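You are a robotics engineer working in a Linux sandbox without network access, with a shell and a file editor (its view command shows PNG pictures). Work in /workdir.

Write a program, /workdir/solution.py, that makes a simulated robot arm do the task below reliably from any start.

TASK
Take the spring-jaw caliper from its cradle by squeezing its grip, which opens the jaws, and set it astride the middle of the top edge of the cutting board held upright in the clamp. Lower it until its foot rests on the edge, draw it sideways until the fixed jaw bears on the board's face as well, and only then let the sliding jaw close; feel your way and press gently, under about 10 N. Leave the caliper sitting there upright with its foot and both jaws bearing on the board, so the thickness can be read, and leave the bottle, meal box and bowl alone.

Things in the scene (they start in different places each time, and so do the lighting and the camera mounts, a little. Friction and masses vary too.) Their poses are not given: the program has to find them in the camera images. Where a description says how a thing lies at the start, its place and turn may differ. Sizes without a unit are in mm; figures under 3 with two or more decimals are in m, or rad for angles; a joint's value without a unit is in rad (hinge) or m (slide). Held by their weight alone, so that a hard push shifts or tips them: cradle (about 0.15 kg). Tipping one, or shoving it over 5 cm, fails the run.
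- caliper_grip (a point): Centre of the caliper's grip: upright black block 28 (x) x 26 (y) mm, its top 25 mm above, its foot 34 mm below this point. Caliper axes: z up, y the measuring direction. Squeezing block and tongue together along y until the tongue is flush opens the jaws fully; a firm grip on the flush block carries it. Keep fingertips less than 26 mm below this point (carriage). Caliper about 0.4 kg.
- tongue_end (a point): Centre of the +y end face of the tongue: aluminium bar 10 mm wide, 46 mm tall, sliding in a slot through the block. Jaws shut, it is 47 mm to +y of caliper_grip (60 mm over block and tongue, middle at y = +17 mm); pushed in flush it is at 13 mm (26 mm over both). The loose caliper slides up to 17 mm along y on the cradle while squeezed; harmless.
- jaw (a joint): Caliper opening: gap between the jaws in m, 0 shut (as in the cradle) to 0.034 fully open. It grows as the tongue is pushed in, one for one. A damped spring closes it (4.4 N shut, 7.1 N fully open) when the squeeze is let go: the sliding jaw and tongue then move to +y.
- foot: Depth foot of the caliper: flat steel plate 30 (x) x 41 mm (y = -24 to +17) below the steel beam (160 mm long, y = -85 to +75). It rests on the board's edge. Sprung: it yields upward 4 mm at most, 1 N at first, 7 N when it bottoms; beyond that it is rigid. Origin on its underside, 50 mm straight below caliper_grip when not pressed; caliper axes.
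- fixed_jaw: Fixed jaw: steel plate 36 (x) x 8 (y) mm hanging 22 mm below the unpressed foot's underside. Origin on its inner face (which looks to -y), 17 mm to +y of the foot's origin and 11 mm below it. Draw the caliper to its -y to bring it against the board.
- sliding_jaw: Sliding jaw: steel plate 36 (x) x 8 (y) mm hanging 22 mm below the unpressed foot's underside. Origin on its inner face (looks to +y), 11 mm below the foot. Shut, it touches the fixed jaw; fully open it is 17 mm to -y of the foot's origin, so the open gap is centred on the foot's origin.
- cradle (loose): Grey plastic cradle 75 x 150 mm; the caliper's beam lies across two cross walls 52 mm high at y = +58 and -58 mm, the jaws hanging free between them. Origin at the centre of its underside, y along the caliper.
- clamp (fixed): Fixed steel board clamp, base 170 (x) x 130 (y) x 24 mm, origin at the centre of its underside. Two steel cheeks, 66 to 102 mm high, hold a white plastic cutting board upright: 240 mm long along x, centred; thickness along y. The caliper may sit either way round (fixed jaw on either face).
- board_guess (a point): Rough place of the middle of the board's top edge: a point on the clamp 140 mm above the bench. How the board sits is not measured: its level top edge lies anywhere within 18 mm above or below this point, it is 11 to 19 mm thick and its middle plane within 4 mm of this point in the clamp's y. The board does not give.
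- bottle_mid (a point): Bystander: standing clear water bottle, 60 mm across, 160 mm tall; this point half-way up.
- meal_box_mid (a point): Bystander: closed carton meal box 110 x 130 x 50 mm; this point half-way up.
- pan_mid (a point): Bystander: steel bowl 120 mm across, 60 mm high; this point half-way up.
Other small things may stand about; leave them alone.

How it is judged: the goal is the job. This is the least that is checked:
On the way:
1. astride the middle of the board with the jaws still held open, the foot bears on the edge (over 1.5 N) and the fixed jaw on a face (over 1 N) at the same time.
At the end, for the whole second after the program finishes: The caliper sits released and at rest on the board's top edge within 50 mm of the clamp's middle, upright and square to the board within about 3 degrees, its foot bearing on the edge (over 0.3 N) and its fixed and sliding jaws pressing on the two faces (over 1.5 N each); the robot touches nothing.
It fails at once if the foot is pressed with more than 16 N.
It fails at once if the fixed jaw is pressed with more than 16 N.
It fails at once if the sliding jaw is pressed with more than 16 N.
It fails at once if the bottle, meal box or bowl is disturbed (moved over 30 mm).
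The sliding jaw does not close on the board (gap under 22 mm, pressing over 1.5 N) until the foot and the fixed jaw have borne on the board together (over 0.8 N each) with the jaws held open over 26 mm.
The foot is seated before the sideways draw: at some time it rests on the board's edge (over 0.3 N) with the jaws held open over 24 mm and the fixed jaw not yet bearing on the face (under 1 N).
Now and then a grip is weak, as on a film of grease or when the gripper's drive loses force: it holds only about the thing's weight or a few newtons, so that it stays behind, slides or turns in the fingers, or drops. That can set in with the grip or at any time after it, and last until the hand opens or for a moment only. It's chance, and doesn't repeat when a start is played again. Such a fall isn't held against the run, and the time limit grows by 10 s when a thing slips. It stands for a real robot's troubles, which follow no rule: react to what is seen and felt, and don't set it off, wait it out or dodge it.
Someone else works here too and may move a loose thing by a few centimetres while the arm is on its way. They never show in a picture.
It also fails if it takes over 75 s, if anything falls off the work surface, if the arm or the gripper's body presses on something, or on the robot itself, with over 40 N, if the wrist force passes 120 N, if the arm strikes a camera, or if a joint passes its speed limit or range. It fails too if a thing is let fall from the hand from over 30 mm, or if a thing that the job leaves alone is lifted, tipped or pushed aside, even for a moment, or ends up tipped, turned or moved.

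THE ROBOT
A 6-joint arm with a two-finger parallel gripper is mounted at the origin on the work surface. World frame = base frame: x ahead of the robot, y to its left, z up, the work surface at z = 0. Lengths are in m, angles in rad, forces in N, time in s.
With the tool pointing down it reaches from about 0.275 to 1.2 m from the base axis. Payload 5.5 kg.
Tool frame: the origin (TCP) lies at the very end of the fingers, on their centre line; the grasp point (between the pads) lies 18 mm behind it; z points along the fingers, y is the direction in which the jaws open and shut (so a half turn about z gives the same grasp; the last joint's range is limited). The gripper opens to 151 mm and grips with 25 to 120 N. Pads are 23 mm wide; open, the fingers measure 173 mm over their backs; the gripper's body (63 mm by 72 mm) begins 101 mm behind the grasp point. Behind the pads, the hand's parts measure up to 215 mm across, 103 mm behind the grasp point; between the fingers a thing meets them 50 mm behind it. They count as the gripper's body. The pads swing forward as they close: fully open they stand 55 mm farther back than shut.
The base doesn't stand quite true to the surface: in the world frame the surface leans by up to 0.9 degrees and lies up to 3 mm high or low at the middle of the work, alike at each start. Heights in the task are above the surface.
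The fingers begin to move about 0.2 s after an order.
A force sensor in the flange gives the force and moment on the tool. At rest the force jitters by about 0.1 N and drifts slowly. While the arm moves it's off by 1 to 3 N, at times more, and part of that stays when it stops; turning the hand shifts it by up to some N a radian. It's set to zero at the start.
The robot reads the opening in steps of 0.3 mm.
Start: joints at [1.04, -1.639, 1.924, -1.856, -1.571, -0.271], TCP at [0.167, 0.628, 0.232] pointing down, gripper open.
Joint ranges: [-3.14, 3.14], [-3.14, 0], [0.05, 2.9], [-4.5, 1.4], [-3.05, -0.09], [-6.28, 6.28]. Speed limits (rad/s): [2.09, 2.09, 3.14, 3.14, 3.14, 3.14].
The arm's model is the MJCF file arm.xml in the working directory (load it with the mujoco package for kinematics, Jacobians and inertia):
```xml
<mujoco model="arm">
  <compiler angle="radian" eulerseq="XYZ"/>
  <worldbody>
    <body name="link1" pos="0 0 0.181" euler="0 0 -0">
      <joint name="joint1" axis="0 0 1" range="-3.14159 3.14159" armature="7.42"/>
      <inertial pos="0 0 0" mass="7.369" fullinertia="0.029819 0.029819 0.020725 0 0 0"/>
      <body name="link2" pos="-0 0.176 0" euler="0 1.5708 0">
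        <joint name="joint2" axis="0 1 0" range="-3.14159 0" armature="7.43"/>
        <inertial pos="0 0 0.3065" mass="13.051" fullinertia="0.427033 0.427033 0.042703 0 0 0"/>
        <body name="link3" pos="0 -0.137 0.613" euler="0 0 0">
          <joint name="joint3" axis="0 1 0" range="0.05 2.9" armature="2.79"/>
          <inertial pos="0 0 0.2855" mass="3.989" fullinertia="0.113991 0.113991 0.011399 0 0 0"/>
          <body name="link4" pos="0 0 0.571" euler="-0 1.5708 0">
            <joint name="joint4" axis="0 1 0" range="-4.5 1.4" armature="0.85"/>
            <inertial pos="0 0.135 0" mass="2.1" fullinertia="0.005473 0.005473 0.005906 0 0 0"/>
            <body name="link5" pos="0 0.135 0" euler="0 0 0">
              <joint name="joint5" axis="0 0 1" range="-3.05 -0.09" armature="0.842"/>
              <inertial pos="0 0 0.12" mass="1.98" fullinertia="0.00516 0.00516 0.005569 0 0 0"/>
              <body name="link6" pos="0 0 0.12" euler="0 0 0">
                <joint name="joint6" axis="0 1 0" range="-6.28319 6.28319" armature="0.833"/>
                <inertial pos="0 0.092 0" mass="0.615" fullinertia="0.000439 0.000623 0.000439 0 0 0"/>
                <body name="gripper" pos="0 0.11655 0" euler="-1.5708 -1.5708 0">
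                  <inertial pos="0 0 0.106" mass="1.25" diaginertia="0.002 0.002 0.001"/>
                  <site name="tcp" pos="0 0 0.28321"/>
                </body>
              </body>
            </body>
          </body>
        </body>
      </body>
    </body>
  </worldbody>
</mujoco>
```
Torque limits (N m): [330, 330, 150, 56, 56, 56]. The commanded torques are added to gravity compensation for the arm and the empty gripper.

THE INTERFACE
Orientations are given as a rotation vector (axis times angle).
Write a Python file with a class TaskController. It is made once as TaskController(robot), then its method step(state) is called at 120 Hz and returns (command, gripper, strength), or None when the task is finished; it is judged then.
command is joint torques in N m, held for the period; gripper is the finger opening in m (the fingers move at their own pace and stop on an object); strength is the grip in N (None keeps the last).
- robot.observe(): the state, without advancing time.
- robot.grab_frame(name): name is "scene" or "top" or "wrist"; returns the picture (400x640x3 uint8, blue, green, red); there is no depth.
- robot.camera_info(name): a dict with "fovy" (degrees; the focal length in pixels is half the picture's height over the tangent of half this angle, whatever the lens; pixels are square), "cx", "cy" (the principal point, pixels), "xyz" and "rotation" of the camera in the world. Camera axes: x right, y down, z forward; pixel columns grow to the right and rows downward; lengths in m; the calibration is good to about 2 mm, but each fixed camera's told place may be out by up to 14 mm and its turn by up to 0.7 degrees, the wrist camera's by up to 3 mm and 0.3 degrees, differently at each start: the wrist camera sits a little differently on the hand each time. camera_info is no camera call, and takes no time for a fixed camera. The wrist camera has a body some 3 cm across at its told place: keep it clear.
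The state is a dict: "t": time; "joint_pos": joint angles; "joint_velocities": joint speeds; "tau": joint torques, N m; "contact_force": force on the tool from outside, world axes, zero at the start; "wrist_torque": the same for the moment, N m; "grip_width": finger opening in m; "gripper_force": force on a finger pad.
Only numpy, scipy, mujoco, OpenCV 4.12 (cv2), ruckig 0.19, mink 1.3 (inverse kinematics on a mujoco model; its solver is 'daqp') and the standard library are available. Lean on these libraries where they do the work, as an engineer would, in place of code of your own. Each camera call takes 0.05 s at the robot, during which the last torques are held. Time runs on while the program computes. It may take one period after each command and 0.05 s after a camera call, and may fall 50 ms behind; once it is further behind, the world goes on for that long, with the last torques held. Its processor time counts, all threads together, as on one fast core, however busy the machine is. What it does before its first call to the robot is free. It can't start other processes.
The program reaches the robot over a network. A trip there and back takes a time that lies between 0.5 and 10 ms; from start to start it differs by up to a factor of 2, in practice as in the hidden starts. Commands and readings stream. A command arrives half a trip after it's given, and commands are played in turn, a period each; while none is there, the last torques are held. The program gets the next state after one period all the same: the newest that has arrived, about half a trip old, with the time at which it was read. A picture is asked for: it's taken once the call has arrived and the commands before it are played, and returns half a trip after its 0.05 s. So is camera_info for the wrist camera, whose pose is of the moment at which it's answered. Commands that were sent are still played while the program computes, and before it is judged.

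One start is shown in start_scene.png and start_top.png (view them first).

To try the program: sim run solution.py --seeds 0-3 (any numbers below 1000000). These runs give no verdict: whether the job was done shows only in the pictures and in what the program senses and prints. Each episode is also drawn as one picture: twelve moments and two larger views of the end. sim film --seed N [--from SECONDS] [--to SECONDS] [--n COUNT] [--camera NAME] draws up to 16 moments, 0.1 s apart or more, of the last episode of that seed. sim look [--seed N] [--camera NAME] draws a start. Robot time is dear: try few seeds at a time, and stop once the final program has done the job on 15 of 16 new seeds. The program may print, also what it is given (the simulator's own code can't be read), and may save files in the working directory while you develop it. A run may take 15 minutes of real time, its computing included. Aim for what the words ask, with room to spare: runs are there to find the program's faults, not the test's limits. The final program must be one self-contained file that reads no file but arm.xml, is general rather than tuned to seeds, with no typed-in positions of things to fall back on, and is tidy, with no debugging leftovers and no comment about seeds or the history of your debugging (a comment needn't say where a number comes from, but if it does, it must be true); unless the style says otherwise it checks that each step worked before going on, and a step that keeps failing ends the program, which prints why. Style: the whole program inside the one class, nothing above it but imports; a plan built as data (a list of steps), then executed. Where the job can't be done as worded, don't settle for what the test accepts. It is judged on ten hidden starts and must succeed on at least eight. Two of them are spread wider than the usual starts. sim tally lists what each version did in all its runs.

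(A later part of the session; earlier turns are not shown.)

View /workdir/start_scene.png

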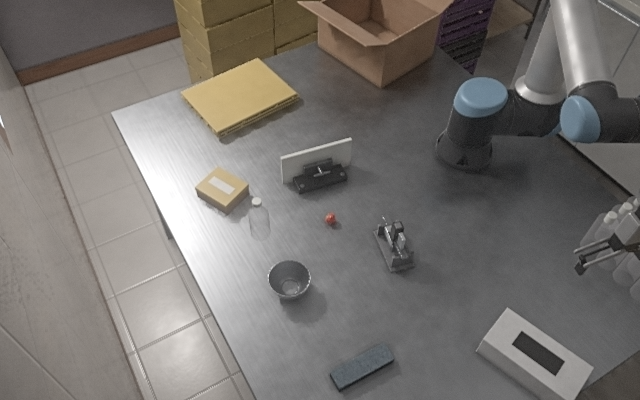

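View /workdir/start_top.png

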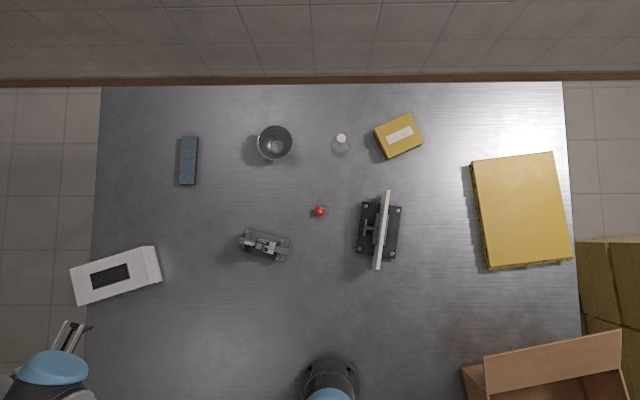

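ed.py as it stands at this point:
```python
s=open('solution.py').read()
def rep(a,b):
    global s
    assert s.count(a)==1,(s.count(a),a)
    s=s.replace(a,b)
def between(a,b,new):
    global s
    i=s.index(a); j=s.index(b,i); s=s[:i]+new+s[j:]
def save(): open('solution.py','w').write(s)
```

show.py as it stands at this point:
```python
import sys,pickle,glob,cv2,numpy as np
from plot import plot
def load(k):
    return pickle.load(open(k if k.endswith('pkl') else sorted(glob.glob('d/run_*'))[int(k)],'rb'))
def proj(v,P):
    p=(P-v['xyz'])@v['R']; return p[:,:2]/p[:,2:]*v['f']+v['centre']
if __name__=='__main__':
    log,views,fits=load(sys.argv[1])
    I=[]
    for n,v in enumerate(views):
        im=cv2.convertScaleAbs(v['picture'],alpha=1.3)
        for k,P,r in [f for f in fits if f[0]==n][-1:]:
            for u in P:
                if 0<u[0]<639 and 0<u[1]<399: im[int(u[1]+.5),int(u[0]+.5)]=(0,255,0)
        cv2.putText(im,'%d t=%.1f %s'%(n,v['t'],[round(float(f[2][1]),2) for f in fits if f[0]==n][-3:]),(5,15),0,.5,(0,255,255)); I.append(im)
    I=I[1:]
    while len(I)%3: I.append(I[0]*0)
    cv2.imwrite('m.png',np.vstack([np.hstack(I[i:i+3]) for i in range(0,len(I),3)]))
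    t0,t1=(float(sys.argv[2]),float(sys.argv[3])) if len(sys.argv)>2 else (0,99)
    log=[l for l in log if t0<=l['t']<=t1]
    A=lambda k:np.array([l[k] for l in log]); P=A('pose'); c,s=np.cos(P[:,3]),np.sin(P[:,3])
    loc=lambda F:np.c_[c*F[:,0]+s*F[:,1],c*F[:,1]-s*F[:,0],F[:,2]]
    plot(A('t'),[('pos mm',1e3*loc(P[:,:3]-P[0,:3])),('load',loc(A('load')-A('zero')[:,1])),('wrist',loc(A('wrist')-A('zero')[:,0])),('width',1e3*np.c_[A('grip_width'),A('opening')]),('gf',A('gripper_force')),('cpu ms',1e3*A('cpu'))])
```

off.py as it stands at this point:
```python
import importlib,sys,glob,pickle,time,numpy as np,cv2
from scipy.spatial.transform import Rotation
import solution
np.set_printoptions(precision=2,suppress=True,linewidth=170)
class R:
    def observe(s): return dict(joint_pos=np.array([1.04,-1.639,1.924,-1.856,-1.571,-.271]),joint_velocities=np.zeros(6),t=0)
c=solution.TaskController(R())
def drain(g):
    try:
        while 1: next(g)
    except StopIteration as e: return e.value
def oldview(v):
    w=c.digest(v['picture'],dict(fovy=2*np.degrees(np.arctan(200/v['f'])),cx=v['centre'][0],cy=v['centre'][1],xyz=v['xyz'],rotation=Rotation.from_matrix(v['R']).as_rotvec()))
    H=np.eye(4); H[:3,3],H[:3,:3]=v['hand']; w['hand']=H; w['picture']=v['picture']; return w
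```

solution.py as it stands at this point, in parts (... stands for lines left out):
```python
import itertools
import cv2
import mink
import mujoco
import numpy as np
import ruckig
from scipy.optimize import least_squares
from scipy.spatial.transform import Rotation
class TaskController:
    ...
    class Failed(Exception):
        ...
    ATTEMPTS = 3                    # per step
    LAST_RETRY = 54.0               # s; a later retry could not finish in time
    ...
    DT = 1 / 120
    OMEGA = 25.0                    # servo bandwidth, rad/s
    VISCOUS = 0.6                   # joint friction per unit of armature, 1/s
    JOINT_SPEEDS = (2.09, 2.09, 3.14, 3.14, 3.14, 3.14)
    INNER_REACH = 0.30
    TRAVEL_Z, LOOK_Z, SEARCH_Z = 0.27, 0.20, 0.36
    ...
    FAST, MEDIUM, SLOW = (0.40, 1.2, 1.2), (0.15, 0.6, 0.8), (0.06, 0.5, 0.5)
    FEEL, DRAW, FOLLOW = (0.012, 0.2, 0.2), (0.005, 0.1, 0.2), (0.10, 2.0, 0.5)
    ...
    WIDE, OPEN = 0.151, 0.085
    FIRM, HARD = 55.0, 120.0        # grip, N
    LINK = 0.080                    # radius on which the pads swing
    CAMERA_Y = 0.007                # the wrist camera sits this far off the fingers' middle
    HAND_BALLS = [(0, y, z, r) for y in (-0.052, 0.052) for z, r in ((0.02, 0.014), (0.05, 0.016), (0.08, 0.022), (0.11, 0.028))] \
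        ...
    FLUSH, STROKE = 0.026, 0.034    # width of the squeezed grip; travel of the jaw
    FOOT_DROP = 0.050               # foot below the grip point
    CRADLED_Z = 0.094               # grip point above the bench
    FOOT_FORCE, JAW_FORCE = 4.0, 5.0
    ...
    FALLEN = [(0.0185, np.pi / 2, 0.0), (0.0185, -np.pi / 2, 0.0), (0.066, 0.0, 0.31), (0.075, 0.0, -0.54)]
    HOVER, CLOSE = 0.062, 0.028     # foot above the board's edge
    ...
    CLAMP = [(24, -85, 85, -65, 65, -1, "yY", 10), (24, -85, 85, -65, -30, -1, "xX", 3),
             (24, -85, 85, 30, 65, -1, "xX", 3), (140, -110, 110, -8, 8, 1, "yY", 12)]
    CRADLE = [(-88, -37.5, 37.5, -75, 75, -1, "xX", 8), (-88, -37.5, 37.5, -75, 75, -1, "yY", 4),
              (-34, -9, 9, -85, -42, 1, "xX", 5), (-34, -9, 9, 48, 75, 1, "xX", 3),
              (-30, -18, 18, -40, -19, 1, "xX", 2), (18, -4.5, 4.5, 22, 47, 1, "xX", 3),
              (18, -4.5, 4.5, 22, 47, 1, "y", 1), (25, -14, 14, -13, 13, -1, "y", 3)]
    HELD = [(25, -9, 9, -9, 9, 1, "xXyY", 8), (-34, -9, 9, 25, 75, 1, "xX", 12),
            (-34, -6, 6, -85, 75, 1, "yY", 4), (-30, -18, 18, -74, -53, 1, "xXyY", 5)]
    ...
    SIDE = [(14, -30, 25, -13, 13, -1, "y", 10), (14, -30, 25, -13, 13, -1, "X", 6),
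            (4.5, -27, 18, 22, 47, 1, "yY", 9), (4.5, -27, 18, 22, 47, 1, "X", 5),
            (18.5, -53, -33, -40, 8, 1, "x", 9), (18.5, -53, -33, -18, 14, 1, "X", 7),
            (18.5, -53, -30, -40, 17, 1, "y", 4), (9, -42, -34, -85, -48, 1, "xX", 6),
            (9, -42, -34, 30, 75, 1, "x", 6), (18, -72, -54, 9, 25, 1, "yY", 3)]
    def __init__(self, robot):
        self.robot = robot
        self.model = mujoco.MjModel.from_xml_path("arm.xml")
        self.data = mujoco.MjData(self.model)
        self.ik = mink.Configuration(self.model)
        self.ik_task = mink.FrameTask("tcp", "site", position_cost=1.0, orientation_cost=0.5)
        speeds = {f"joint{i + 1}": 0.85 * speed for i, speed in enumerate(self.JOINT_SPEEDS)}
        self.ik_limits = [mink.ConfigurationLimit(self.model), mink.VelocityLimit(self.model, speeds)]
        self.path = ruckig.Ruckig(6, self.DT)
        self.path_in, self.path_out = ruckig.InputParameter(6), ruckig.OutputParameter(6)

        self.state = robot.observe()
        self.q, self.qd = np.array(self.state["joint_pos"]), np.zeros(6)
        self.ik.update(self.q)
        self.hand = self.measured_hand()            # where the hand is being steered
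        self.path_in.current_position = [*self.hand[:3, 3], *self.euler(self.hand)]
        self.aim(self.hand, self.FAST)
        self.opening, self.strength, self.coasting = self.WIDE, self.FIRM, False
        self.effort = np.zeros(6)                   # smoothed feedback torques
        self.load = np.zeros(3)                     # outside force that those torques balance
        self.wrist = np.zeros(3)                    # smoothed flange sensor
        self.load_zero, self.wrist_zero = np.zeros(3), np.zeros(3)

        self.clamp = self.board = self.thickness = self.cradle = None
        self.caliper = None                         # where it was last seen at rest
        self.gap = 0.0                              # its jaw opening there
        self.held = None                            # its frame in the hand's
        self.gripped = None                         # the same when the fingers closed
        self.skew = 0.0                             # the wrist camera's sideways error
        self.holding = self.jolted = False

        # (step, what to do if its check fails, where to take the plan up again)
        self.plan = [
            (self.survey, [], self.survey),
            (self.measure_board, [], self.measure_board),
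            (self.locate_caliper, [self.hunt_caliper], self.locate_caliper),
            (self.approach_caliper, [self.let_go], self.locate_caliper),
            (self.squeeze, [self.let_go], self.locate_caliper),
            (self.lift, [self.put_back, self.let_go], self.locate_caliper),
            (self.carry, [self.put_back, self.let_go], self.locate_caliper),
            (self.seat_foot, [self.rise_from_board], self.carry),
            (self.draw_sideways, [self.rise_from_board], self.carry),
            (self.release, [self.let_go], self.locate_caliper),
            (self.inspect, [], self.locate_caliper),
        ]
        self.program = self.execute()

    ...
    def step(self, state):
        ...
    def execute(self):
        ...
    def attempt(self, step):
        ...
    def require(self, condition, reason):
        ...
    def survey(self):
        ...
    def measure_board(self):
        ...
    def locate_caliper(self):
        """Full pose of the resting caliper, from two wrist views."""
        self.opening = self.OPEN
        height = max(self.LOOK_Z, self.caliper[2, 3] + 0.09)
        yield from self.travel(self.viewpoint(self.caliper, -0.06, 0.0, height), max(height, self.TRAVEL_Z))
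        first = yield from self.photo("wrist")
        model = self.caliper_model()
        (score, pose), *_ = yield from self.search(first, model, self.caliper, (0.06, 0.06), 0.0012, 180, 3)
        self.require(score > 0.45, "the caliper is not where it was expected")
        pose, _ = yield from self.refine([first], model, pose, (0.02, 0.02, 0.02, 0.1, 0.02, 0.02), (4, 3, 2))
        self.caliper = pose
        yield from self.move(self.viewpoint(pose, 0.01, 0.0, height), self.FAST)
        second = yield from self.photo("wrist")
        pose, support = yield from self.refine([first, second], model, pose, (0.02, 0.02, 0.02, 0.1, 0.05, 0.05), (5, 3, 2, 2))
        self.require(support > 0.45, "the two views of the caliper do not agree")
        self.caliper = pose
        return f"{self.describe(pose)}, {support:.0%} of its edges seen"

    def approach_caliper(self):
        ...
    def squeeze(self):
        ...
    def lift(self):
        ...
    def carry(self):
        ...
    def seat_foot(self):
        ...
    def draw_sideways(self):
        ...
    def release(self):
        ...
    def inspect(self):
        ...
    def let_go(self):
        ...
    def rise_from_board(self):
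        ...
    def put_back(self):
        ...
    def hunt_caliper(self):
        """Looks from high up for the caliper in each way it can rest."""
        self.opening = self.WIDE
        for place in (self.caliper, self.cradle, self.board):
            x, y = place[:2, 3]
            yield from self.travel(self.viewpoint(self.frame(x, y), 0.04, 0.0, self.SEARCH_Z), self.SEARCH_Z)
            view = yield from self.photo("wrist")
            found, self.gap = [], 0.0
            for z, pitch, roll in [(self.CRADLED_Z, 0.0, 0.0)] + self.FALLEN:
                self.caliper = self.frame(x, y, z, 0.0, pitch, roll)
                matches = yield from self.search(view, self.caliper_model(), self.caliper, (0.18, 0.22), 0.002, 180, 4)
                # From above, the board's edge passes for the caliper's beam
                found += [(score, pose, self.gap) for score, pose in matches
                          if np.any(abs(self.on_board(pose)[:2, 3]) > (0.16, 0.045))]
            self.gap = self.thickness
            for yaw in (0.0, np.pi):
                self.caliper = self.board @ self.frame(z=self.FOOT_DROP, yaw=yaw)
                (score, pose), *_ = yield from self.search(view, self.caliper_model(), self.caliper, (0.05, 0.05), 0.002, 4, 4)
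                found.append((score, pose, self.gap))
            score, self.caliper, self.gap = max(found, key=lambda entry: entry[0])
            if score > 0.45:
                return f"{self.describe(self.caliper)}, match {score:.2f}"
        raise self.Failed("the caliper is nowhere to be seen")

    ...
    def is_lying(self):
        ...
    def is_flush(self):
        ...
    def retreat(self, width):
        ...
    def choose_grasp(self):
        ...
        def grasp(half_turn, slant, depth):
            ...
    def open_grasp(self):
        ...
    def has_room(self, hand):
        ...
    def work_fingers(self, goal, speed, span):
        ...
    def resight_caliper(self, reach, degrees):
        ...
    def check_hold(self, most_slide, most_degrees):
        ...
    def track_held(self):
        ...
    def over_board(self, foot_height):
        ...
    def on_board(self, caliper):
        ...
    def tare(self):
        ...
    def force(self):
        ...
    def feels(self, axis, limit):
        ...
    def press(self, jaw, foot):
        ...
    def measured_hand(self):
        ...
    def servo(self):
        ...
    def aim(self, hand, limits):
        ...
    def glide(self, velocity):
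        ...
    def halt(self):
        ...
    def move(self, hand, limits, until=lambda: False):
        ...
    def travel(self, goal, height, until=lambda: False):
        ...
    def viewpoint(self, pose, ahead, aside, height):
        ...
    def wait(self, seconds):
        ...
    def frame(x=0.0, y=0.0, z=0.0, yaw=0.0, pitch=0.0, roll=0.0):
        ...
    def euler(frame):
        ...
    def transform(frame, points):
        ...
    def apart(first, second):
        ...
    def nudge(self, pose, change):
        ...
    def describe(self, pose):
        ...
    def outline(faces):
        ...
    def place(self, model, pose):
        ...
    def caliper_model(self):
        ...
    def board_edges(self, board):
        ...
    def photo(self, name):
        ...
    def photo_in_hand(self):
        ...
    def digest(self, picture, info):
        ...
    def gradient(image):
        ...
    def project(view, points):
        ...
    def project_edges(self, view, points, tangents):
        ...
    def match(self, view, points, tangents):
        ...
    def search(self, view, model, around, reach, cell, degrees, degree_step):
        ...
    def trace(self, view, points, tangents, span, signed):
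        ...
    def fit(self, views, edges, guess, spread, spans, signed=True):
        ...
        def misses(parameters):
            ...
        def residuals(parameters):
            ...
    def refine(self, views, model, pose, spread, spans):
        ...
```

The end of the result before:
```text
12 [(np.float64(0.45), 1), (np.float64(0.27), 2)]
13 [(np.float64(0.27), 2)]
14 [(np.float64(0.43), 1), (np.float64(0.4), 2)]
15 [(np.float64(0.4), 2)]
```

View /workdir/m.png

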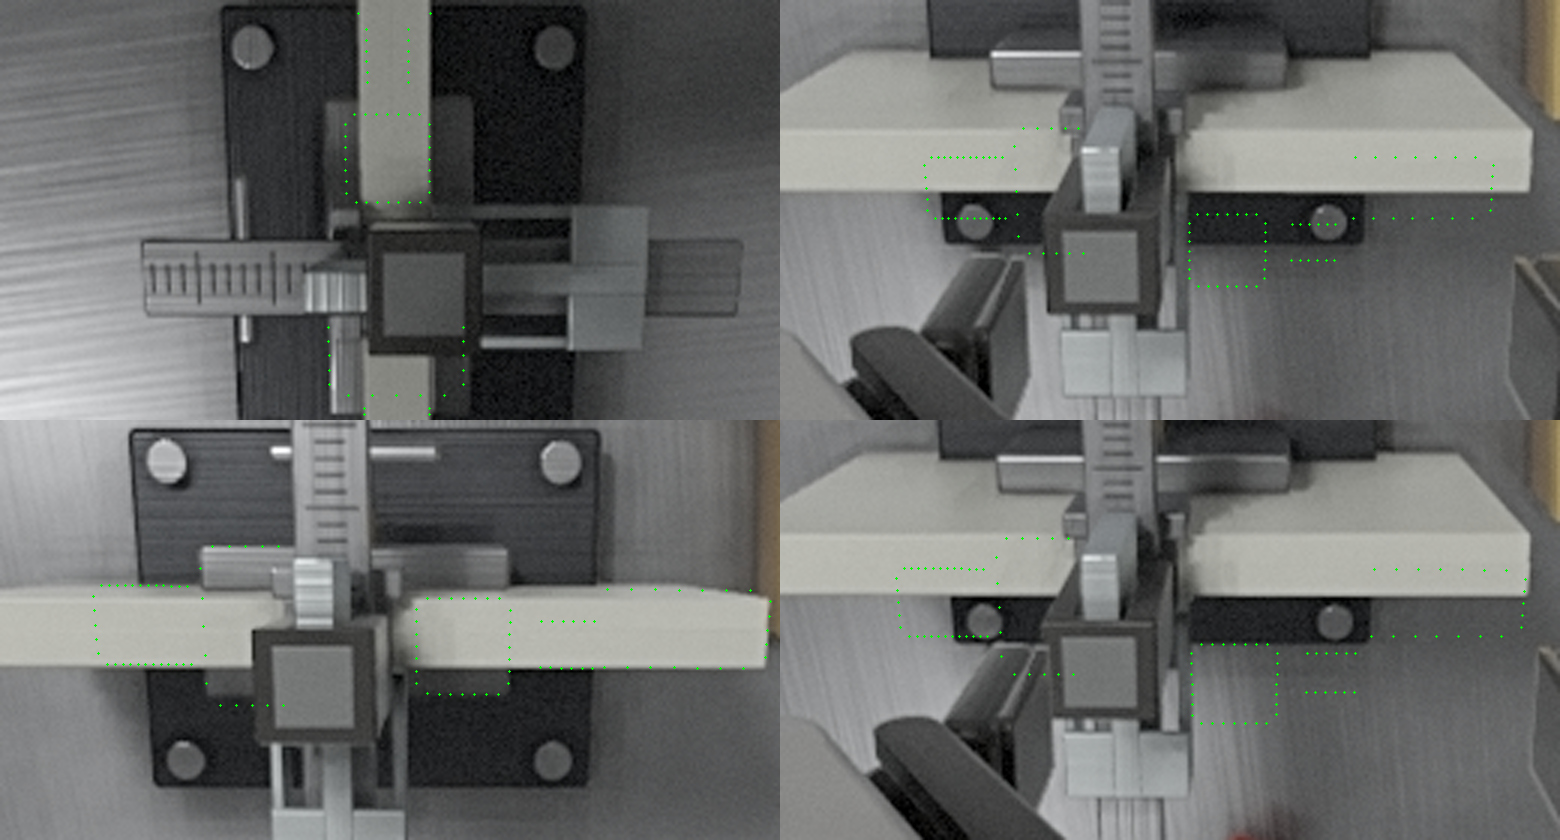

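```bash
cd /workdir; python - <<'E'
from ed import *
rep('''        model = self.caliper_model()
        (score, pose), *_ = yield from self.search(first, model, self.caliper, (0.06, 0.06), 0.0012, 180, 3)
        self.require(score > 0.45,''','''        model = self.caliper_model()
        degrees = 12 if self.gap else 180           # astride the board it can only sit square
        (score, pose), *_ = yield from self.search(first, model, self.caliper, (0.06, 0.06), 0.0012, degrees, 3)
        self.require(score > 0.4,''')
rep("(self.lift, [self.put_back, self.let_go]","(self.lift, [self.put_back, self.let_go, self.hunt_caliper]")
rep("(self.carry, [self.put_back, self.let_go]","(self.carry, [self.put_back, self.let_go, self.hunt_caliper]")
rep("            if score > 0.45:","            if score > 0.42:")
save()
E
cat > drop.txt <<'E'

_B2=TaskController
class TaskController(_B2):
    _t=None
    def carry(s):
        if s._t is None: s._t=s.state['t']+(s.caliper[0,3]*1e4)%1*.5+.1
        return (yield from super().carry())
    def step(s,st):
        r=super().step(st)
        if r and s._t and s._t<st['t']<s._t+.45: r=(r[0],.085,r[2])
        return r
    def is_flush(s):
        if s._t and s._t<s.state['t']<s._t+.55: return True
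        return super().is_flush()
    def put_back(s):
        if s.state['t']<s._t+2: yield from s.wait(.7)
        return (yield from super().put_back())
E
cat > slip.txt <<'E'

_B2=TaskController
class TaskController(_B2):
    _n=0
    def choose_grasp(s):
        h=super().choose_grasp(); s._n+=1
        if s._n==1:
            s._h=h; s._mode=int(s.caliper[0,3]*1e4)%2 if MODE is None else MODE; print('staged',s._mode)
            return s.frame(z=-DZ,pitch=PITCH)@h
        return h
    def squeeze(s):
        r=yield from super().squeeze()
        if s._n==1: s.held=s.gripped=s._h
        return r
    def lift(s):
        if s._n==1 and s._mode: 
            yield from s.move(s.frame(z=0.015) @ s.hand, s.MEDIUM); return
        return (yield from super().lift())
    def locate_caliper(s):
        r=yield from super().locate_caliper()
        if s._n==0 and s._mode0: s._mode0=0; s.caliper=s.nudge(s.caliper,np.array([.02,-.025,0,.15,0,0]))
        return r
    _mode0=1
E
(cat solution.py dev.txt slip.txt; echo "MODE=0;DZ=.013;PITCH=0") > dev.py; sim run dev.py --seeds 17
(cat solution.py dev.txt slip.txt; echo "MODE=1;DZ=.022;PITCH=.17") > dev.py; sim run dev.py --seeds 18
cat solution.py dev.txt drop.txt > dev.py; sim run dev.py --seeds 1-4
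```

```text
seed 17: ran (46.56 s, 0.55 s of it while the program computed)
  peaks (forces smoothed over 0.04 s; joint_speed as a share of its limit): {'wrist_N': 7.34, 'joint_speed': 0.44}
  printed:
    d/run_1799222111742_5742.pkl
      0.6 s  survey: clamp at [523. 216.   0.] mm, heading -6.0, tilt 0.0, cradle at [ 469. -249.   94.] mm, heading 8.0, tilt 0.0
      4.4 s  measure_board: at [537.6 207.1 145.6] mm, heading -6.9, tilt 0.0, 18.9 mm thick, 100% of its edges seen
      8.2 s  locate_caliper: at [ 488.8 -262.3   92. ] mm, heading 7.0, tilt 0.5, 97% of its edges seen
    staged 0
     11.2 s  approach_caliper: ok
     13.6 s  squeeze: in hand at [0.2 0.1 7. ] mm, heading 0.1, tilt 0.1
     14.5 s  lift: FAILED, it slid 14 mm and turned 0 degrees
     17.3 s  put_back: ok
     18.5 s  let_go: ok
     21.6 s  hunt_caliper: at [ 488.6 -261.9   94. ] mm, heading 8.0, tilt 0.0, match 0.68
     23.8 s  locate_caliper: at [ 488.3 -261.6   91.9] mm, heading 6.8, tilt 0.5, 90% of its edges seen
     26.4 s  approach_caliper: ok
     28.8 s  squeeze: in hand at [ 0.1  0.1 20. ] mm, heading 0.0, tilt 0.1
     29.7 s  lift: weight 4.5 N
     32.6 s  carry: slid 0.0 mm in the fingers
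     37.4 s  seat_foot: foot at -0.5 mm, pressing 4.1 N
     40.1 s  draw_sideways: drawn 9.3 mm, jaw 4.8 N, foot 4.0 N
     43.4 s  release: ok
     45.0 s  inspect: off the ideal seat by [ 0.2 -0.4  1.9] mm, [0.2 0.  0.2] degrees
    Done: the caliper sits on the board.
seed 17 drawn, picture: /workdir/pics/film_28_17.png
1 run
seed 18: ran (62.07 s, 0.66 s of it while the program computed)
  peaks (forces smoothed over 0.04 s; joint_speed as a share of its limit): {'wrist_N': 9.13, 'joint_speed': 0.6}
  printed:
    d/run_1799222160775_8416.pkl
      0.6 s  survey: clamp at [ 469. -261.    0.] mm, heading -22.0, tilt 0.0, cradle at [466. 234.  94.] mm, heading 24.0, tilt 0.0
      5.4 s  measure_board: at [ 459.5 -270.6  145.3] mm, heading -21.5, tilt 0.0, 17.9 mm thick, 99% of its edges seen
      8.9 s  locate_caliper: at [458.8 233.7  97.3] mm, heading 25.2, tilt 1.1, 87% of its edges seen
    staged 1
     12.3 s  approach_caliper: ok
     14.8 s  squeeze: in hand at [ 3.3 -0.9 -2.2] mm, heading 0.1, tilt 9.9
     15.2 s  lift: ok
     18.1 s  carry: FAILED, it slid 19 mm and turned 28 degrees
     22.3 s  put_back: ok
     23.4 s  let_go: ok
     27.2 s  hunt_caliper: at [462.6 239.6  94. ] mm, heading 24.0, tilt 0.0, match 0.66
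     29.4 s  locate_caliper: at [465.  239.9  98.1] mm, heading 24.5, tilt 1.1, 77% of its edges seen
     32.0 s  approach_caliper: ok
     34.4 s  squeeze: in hand at [ 0.2 -4.  20.1] mm, heading 0.2, tilt 0.8
     35.3 s  lift: weight 4.5 N
     38.5 s  carry: slid 0.0 mm in the fingers
     42.7 s  seat_foot: foot at 6.4 mm, pressing -0.1 N
     45.8 s  draw_sideways: FAILED, jaw 5.3 N and foot 1.7 N do not hold
     47.1 s  rise_from_board: ok
     47.9 s  carry: slid 0.0 mm in the fingers
     52.6 s  seat_foot: foot at 0.8 mm, pressing 4.1 N
     55.7 s  draw_sideways: drawn 12.3 mm, jaw 5.1 N, foot 4.2 N
     58.8 s  release: ok
     60.5 s  inspect: off the ideal seat by [-0.4  0.1  2. ] mm, [-0.1  0.4  1.1] degrees
    Done: the caliper sits on the board.
seed 18 drawn, picture: /workdir/pics/film_29_18.png
1 run
seed 1: ran (46.98 s, 0.67 s of it while the program computed)
  peaks (forces smoothed over 0.04 s; joint_speed as a share of its limit): {'wrist_N': 6.98, 'joint_speed': 0.57}
  printed:
    d/run_1799222228087_0614.pkl
      0.6 s  survey: clamp at [ 487. -192.    0.] mm, heading 22.0, tilt 0.0, cradle at [526. 336.  94.] mm, heading -20.0, tilt 0.0
      5.3 s  measure_board: at [ 494.1 -208.6  136.9] mm, heading 23.2, tilt 0.0, 17.3 mm thick, 100% of its edges seen
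      9.0 s  locate_caliper: at [535.3 327.8  97.1] mm, heading -18.7, tilt 1.3, 84% of its edges seen
     11.5 s  approach_caliper: ok
     14.0 s  squeeze: in hand at [ 0.2  1.2 20.1] mm, heading 0.0, tilt 0.2
     14.8 s  lift: weight 3.8 N
     15.8 s  carry: FAILED, the caliper has dropped
     16.4 s  put_back: nothing left in the hand
     18.2 s  let_go: ok
     21.0 s  hunt_caliper: at [527.  316.3  94. ] mm, heading -20.0, tilt 0.0, match 0.55
     23.7 s  locate_caliper: at [529.3 316.1  97.1] mm, heading -18.4, tilt 1.4, 87% of its edges seen
     26.2 s  approach_caliper: ok
     28.7 s  squeeze: in hand at [ 0.1 -1.4 20.1] mm, heading -0.0, tilt 0.3
     29.5 s  lift: weight 3.7 N
     32.6 s  carry: slid 0.0 mm in the fingers
     37.3 s  seat_foot: foot at 1.0 mm, pressing 4.0 N
     40.4 s  draw_sideways: drawn 12.4 mm, jaw 4.9 N, foot 4.2 N
     43.8 s  release: ok
     45.4 s  inspect: off the ideal seat by [-0.4 -0.3  2.4] mm, [0.1 0.  0.8] degrees
    Done: the caliper sits on the board.
seed 2: ran (45.89 s, 0.61 s of it while the program computed)
  peaks (forces smoothed over 0.04 s; joint_speed as a share of its limit): {'wrist_N': 10.16, 'joint_speed': 0.39}
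  printed:
    d/run_1799222228115_3822.pkl
      0.6 s  survey: clamp at [517. 270.   0.] mm, heading -22.0, tilt 0.0, cradle at [ 559. -201.   94.] mm, heading -24.0, tilt 0.0
      4.6 s  measure_board: at [505.4 266.8 127.9] mm, heading -21.1, tilt 0.0, 16.5 mm thick, 100% of its edges seen
      8.3 s  locate_caliper: at [ 549.8 -201.1   90.3] mm, heading -22.7, tilt 0.7, 93% of its edges seen
     10.8 s  approach_caliper: ok
     13.3 s  squeeze: in hand at [ 0.  -1.  20.1] mm, heading -0.0, tilt 0.1
     14.1 s  lift: weight 4.4 N
     14.9 s  carry: FAILED, the caliper has dropped
     15.6 s  put_back: nothing left in the hand
     17.3 s  let_go: ok
     20.1 s  hunt_caliper: at [ 543.5 -217.3   94. ] mm, heading -24.0, tilt 0.0, match 0.65
     22.9 s  locate_caliper: at [ 542.4 -215.4   90.2] mm, heading -23.1, tilt 0.7, 93% of its edges seen
     25.4 s  approach_caliper: ok
     27.9 s  squeeze: in hand at [ 0.2 -0.9 20.1] mm, heading -0.0, tilt 0.1
     28.7 s  lift: weight 4.6 N
     31.7 s  carry: slid 0.0 mm in the fingers
     36.5 s  seat_foot: foot at -0.5 mm, pressing 3.9 N
     39.3 s  draw_sideways: drawn 10.8 mm, jaw 4.9 N, foot 3.9 N
     42.7 s  release: ok
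     44.4 s  inspect: off the ideal seat by [ 0.3 -0.5  1.7] mm, [0.3 0.2 0.3] degrees
    Done: the caliper sits on the board.
seed 3: ran (46.95 s, 0.62 s of it while the program computed)
  peaks (forces smoothed over 0.04 s; joint_speed as a share of its limit): {'wrist_N': 6.46, 'joint_speed': 0.57}
  printed:
    d/run_1799222228089_0272.pkl
      0.6 s  survey: clamp at [ 523. -279.    0.] mm, heading 6.0, tilt 0.0, cradle at [499. 117.  94.] mm, heading -12.0, tilt 0.0
      5.5 s  measure_board: at [ 523.  -268.5  136.9] mm, heading 4.3, tilt 0.0, 15.8 mm thick, 99% of its edges seen
      8.8 s  locate_caliper: at [502.6 132.2  95.7] mm, heading -12.3, tilt 0.9, 93% of its edges seen
     11.3 s  approach_caliper: ok
     13.7 s  squeeze: in hand at [ 0.3 -0.4 20.1] mm, heading 0.0, tilt 0.2
     14.6 s  lift: weight 3.5 N
     16.0 s  carry: FAILED, the caliper has dropped
     16.7 s  put_back: nothing left in the hand
     18.4 s  let_go: ok
     21.1 s  hunt_caliper: at [498.6 120.5  94. ] mm, heading -12.0, tilt 0.0, match 0.69
     23.8 s  locate_caliper: at [498.9 118.9  94.9] mm, heading -11.7, tilt 0.8, 93% of its edges seen
     26.3 s  approach_caliper: ok
     28.8 s  squeeze: in hand at [ 0.1 -0.4 20.1] mm, heading 0.1, tilt 0.1
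     29.6 s  lift: weight 3.7 N
     32.4 s  carry: slid 0.0 mm in the fingers
     37.2 s  seat_foot: foot at -0.7 mm, pressing 4.0 N
     40.3 s  draw_sideways: drawn 11.5 mm, jaw 4.9 N, foot 4.0 N
     43.8 s  release: ok
     45.4 s  inspect: off the ideal seat by [-0.1 -0.8  1.9] mm, [0.1 0.3 0.6] degrees
    Done: the caliper sits on the board.
seed 4: ran (45.3 s, 0.67 s of it while the program computed)
  peaks (forces smoothed over 0.04 s; joint_speed as a share of its limit): {'wrist_N': 7.05, 'joint_speed': 0.43}
  printed:
    d/run_1799222228087_7871.pkl
      0.6 s  survey: clamp at [538. 129.   0.] mm, heading -22.0, tilt 0.0, cradle at [ 613. -201.   94.] mm, heading -4.0, tilt 0.0
      4.6 s  measure_board: at [544.7 128.2 136.3] mm, heading -21.3, tilt 0.0, 17.0 mm thick, 92% of its edges seen
      8.1 s  locate_caliper: at [ 623.4 -208.4   87.9] mm, heading -4.0, tilt 1.3, 84% of its edges seen
     10.7 s  approach_caliper: ok
     13.1 s  squeeze: in hand at [ 0.5 -0.7 20. ] mm, heading -0.1, tilt 0.8
     14.0 s  lift: weight 4.2 N
     14.9 s  carry: FAILED, the caliper has dropped
     15.6 s  put_back: nothing left in the hand
     17.3 s  let_go: ok
     20.0 s  hunt_caliper: at [ 625.3 -228.9   94. ] mm, heading 4.0, tilt 0.0, match 0.58
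     22.7 s  locate_caliper: at [ 623.7 -228.1   87.4] mm, heading 2.6, tilt 1.1, 83% of its edges seen
     25.2 s  approach_caliper: ok
     27.7 s  squeeze: in hand at [ 0.  -0.7 20. ] mm, heading 0.1, tilt 0.3
     28.5 s  lift: weight 4.2 N
     31.3 s  carry: slid 0.0 mm in the fingers
     36.1 s  seat_foot: foot at -1.1 mm, pressing 4.0 N
     38.7 s  draw_sideways: drawn 9.7 mm, jaw 5.0 N, foot 4.0 N
     42.1 s  release: ok
     43.8 s  inspect: off the ideal seat by [-0.1  0.2  0.9] mm, [-0.3  0.2  1.3] degrees
    Done: the caliper sits on the board.
seed 1 drawn, picture: /workdir/pics/film_33_1.png
seed 2 drawn, picture: /workdir/pics/film_33_2.png
seed 3 drawn, picture: /workdir/pics/film_33_3.png
seed 4 drawn, picture: /workdir/pics/film_33_4.png
4 run
```

```bash
cd /workdir; python show.py d/run_1799222160775_8416.pkl 37 56; python - <<'E'
from show import *
out=[]
for fn,ts in (('d/run_1799222160775_8416.pkl',(14.7,17.6,34.3,38)),('d/run_1799222228087_0614.pkl',(13.9,28.6))):
  log,views,fits=load(fn)
  for t in ts:
    n=int(np.argmin([abs(v['t']-t) for v in views])); v=views[n]
    F=[f for f in fits if f[0]==n]; print(n,v['t'],v['width'],[(round(f[2][1],2),f[3]) for f in F]); P=F[-1][1]; x,y=190,160
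    c=cv2.resize(cv2.convertScaleAbs(v['picture'][y:y+140,x:x+300],alpha=1.4),None,fx=3,fy=3,interpolation=cv2.INTER_CUBIC)
    for u in (P-(x,y)+.5)*3-.5: cv2.circle(c,(int(u[0]+.5),int(u[1]+.5)),1,(0,255,0),-1)
    out.append(c)
cv2.imwrite('m.png',np.vstack([np.hstack(out[i:i+2]) for i in (0,2,4)]))
E
```

View /workdir/m.png

View /workdir/m2.png

```text
8 14.725 0.023166 [(np.float64(0.65), 1)]
9 17.8167 0.022869 [(np.float64(0.26), 1), (np.float64(0.55), 1)]
15 34.4 0.024354 [(np.float64(0.58), 1)]
17 38.2333 0.024354 [(np.float64(0.56), 1), (np.float64(0.58), 1)]
8 13.95 0.024354 [(np.float64(0.54), 1)]
15 28.6333 0.024354 [(np.float64(0.49), 1)]
Traceback (most recent call last):
  File "/workdir/show.py", line 12, in <module>
    for k,P,r in [f for f in fits if f[0]==n][-1:]:
        ^^^^^
ValueError: too many values to unpack (expected 3)
```

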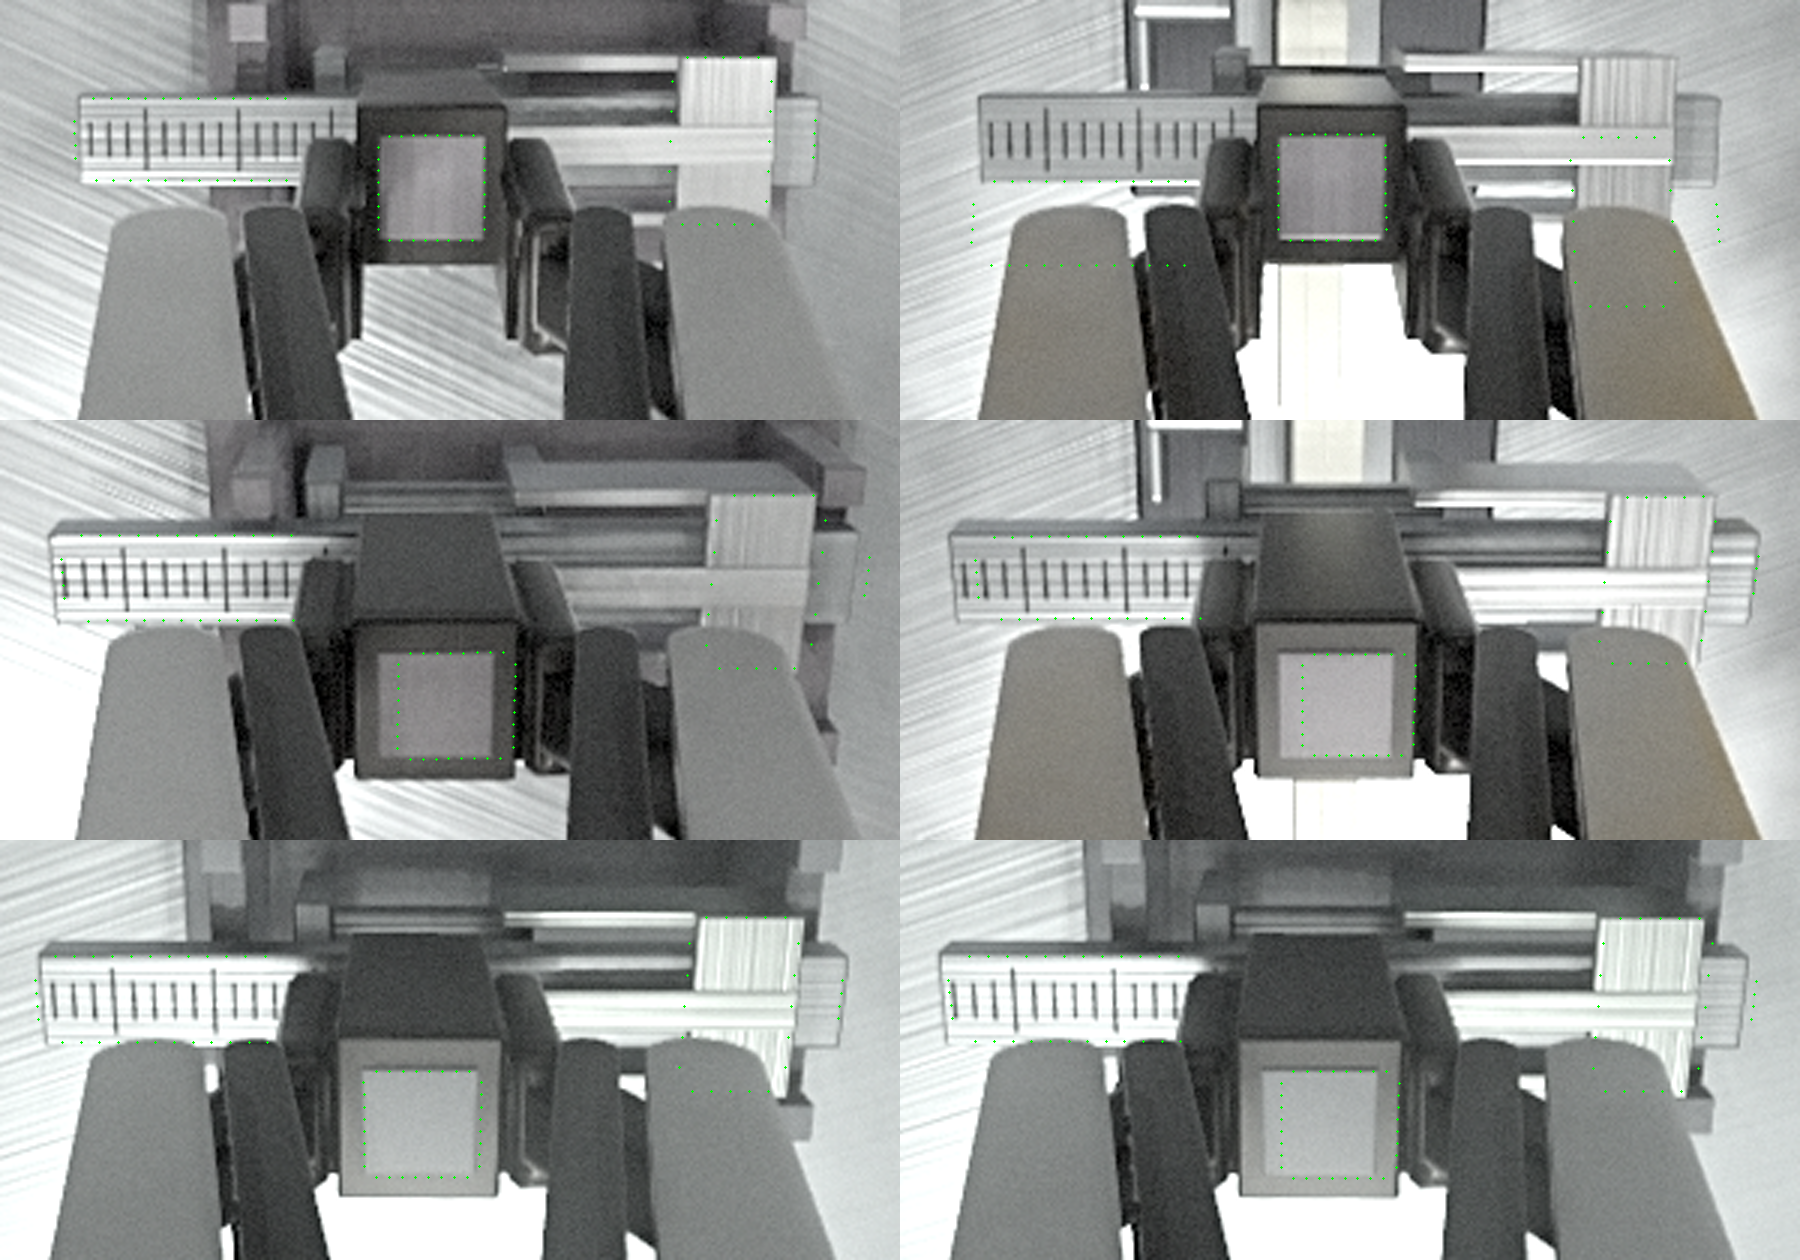

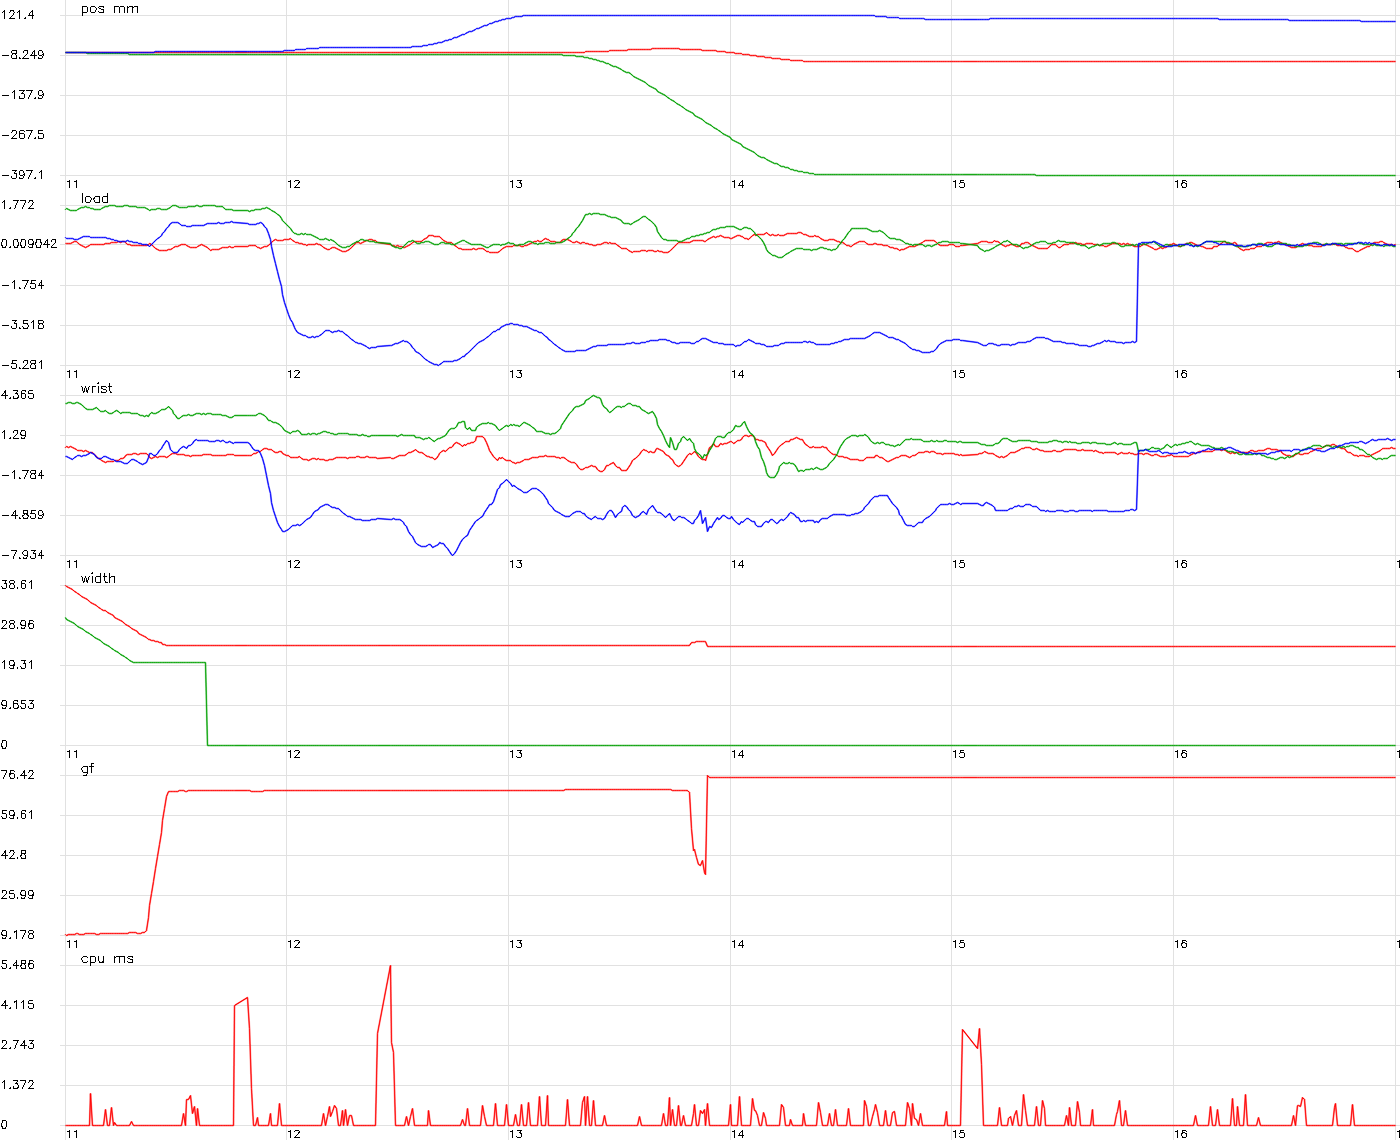

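```bash
cd /workdir; sed -i 's/for k,P,r in/for k,P,r,_ in/' show.py; python show.py d/run_1799222160775_8416.pkl 37 56; cat > t4.py <<'E'
from off import *
def inhand():
    S=[]
    for f in sorted(glob.glob('old/run_*'))[1:-5]:
        log,views,fits=pickle.load(open(f,'rb')); V=[oldview(v) for v in views if v['width']<.03]
        if V: S.append((f,[dict(v,camera=np.linalg.inv(v['hand'])@v['camera']) for v in V]))
    for f in sorted(glob.glob('d/run_*')):
        log,views,fits=pickle.load(open(f,'rb')); V=[dict(c.digest(v['picture'],v['info']),hand=v['hand'],picture=v['picture']) for v in views if .02<v['width']<.03]
        if V: S.append((f,[dict(v,camera=np.linalg.inv(v['hand'])@v['camera']) for v in V]))
    return S
if __name__=='__main__':
  F=[(25,-9,9,-9,9,1,'xXyY',8),(25,-14,14,-13,13,1,'xXyY',8),(-34,-9,9,25,75,1,'xX',12),(-42,-9,9,25,75,1,'X',12),(-34,-6,6,-85,75,1,'yY',4),(-30,-6,18,-74,-54,1,'XyY',5),(-33,15,18.5,-52,-20,1,'xX',6),(-28,-4.5,4.5,-52,-30,1,'xX',6)]
  res={}
  for f,V in inhand()[:11]:
    p,s=drain(c.refine([V[0]],c.outline(c.HELD),c.frame(z=.02),(0.005, 0.005, 2e-4, 0.005, 0.05, 0.005), (5, 3, 2)))
    for v in V:
      for face in F:
        for side in face[6]:
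            P,T=c.place(c.outline([face[:6]+(side,face[7])]),p); px,n,w=c.trace(v,P,T,3,False)
            if w.mean()>.3: res.setdefault((face,side),[]).append(np.median(((px-c.project(v,P))*n).sum(1)))
  for k,r in res.items(): print(k,len(r),np.percentile(r,[10,25,50,75,90]))
E
python t4.py
```

View /workdir/m2.png

```text
((25, -9, 9, -9, 9, 1, 'xXyY', 8), 'x') 44 [-0.31 -0.25 -0.06  0.13  0.59]
((25, -9, 9, -9, 9, 1, 'xXyY', 8), 'X') 44 [-0.25 -0.13  0.    0.13  0.23]
((25, -9, 9, -9, 9, 1, 'xXyY', 8), 'y') 44 [-0.38 -0.19 -0.06  0.06  0.25]
((25, -9, 9, -9, 9, 1, 'xXyY', 8), 'Y') 44 [-1.17 -0.45 -0.22  0.    0.13]
((25, -14, 14, -13, 13, 1, 'xXyY', 8), 'x') 44 [-2.11 -2.   -1.78 -1.45 -1.25]
((25, -14, 14, -13, 13, 1, 'xXyY', 8), 'X') 40 [-0.45 -0.14  0.28  1.37  1.63]
((25, -14, 14, -13, 13, 1, 'xXyY', 8), 'y') 44 [-1.36 -0.95 -0.38  0.66  1.34]
((25, -14, 14, -13, 13, 1, 'xXyY', 8), 'Y') 44 [-1.44 -0.89 -0.09  0.83  1.62]
((-34, -9, 9, 25, 75, 1, 'xX', 12), 'X') 44 [-0.23 -0.12  0.    0.08  0.34]
((-42, -9, 9, 25, 75, 1, 'X', 12), 'X') 41 [-3.   -0.88  1.13  1.5   1.62]
((-34, -6, 6, -85, 75, 1, 'yY', 4), 'y') 41 [-2.06 -1.25 -0.75  0.25  0.87]
((-34, -6, 6, -85, 75, 1, 'yY', 4), 'Y') 44 [-2.48 -2.2  -1.81 -1.69 -0.51]
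((-30, -6, 18, -74, -54, 1, 'XyY', 5), 'X') 44 [-0.38 -0.25  0.    0.12  0.13]
((-30, -6, 18, -74, -54, 1, 'XyY', 5), 'y') 44 [-1.21 -0.66 -0.12  0.25  0.46]
((-30, -6, 18, -74, -54, 1, 'XyY', 5), 'Y') 44 [-0.59 -0.16  0.38  0.69  1.09]
((-33, 15, 18.5, -52, -20, 1, 'xX', 6), 'x') 44 [-1.23 -0.95 -0.53  0.    1.23]
((-33, 15, 18.5, -52, -20, 1, 'xX', 6), 'X') 43 [-0.97 -0.53 -0.37 -0.12 -0.06]
((-28, -4.5, 4.5, -52, -30, 1, 'xX', 6), 'x') 44 [-2.02 -1.   -0.56  0.5   1.69]
((-28, -4.5, 4.5, -52, -30, 1, 'xX', 6), 'X') 44 [-1.38 -1.37 -1.22 -0.98 -0.54]
((-34, -9, 9, 25, 75, 1, 'xX', 12), 'x') 40 [-2.44 -1.94 -1.09 -0.8   0.06]
```

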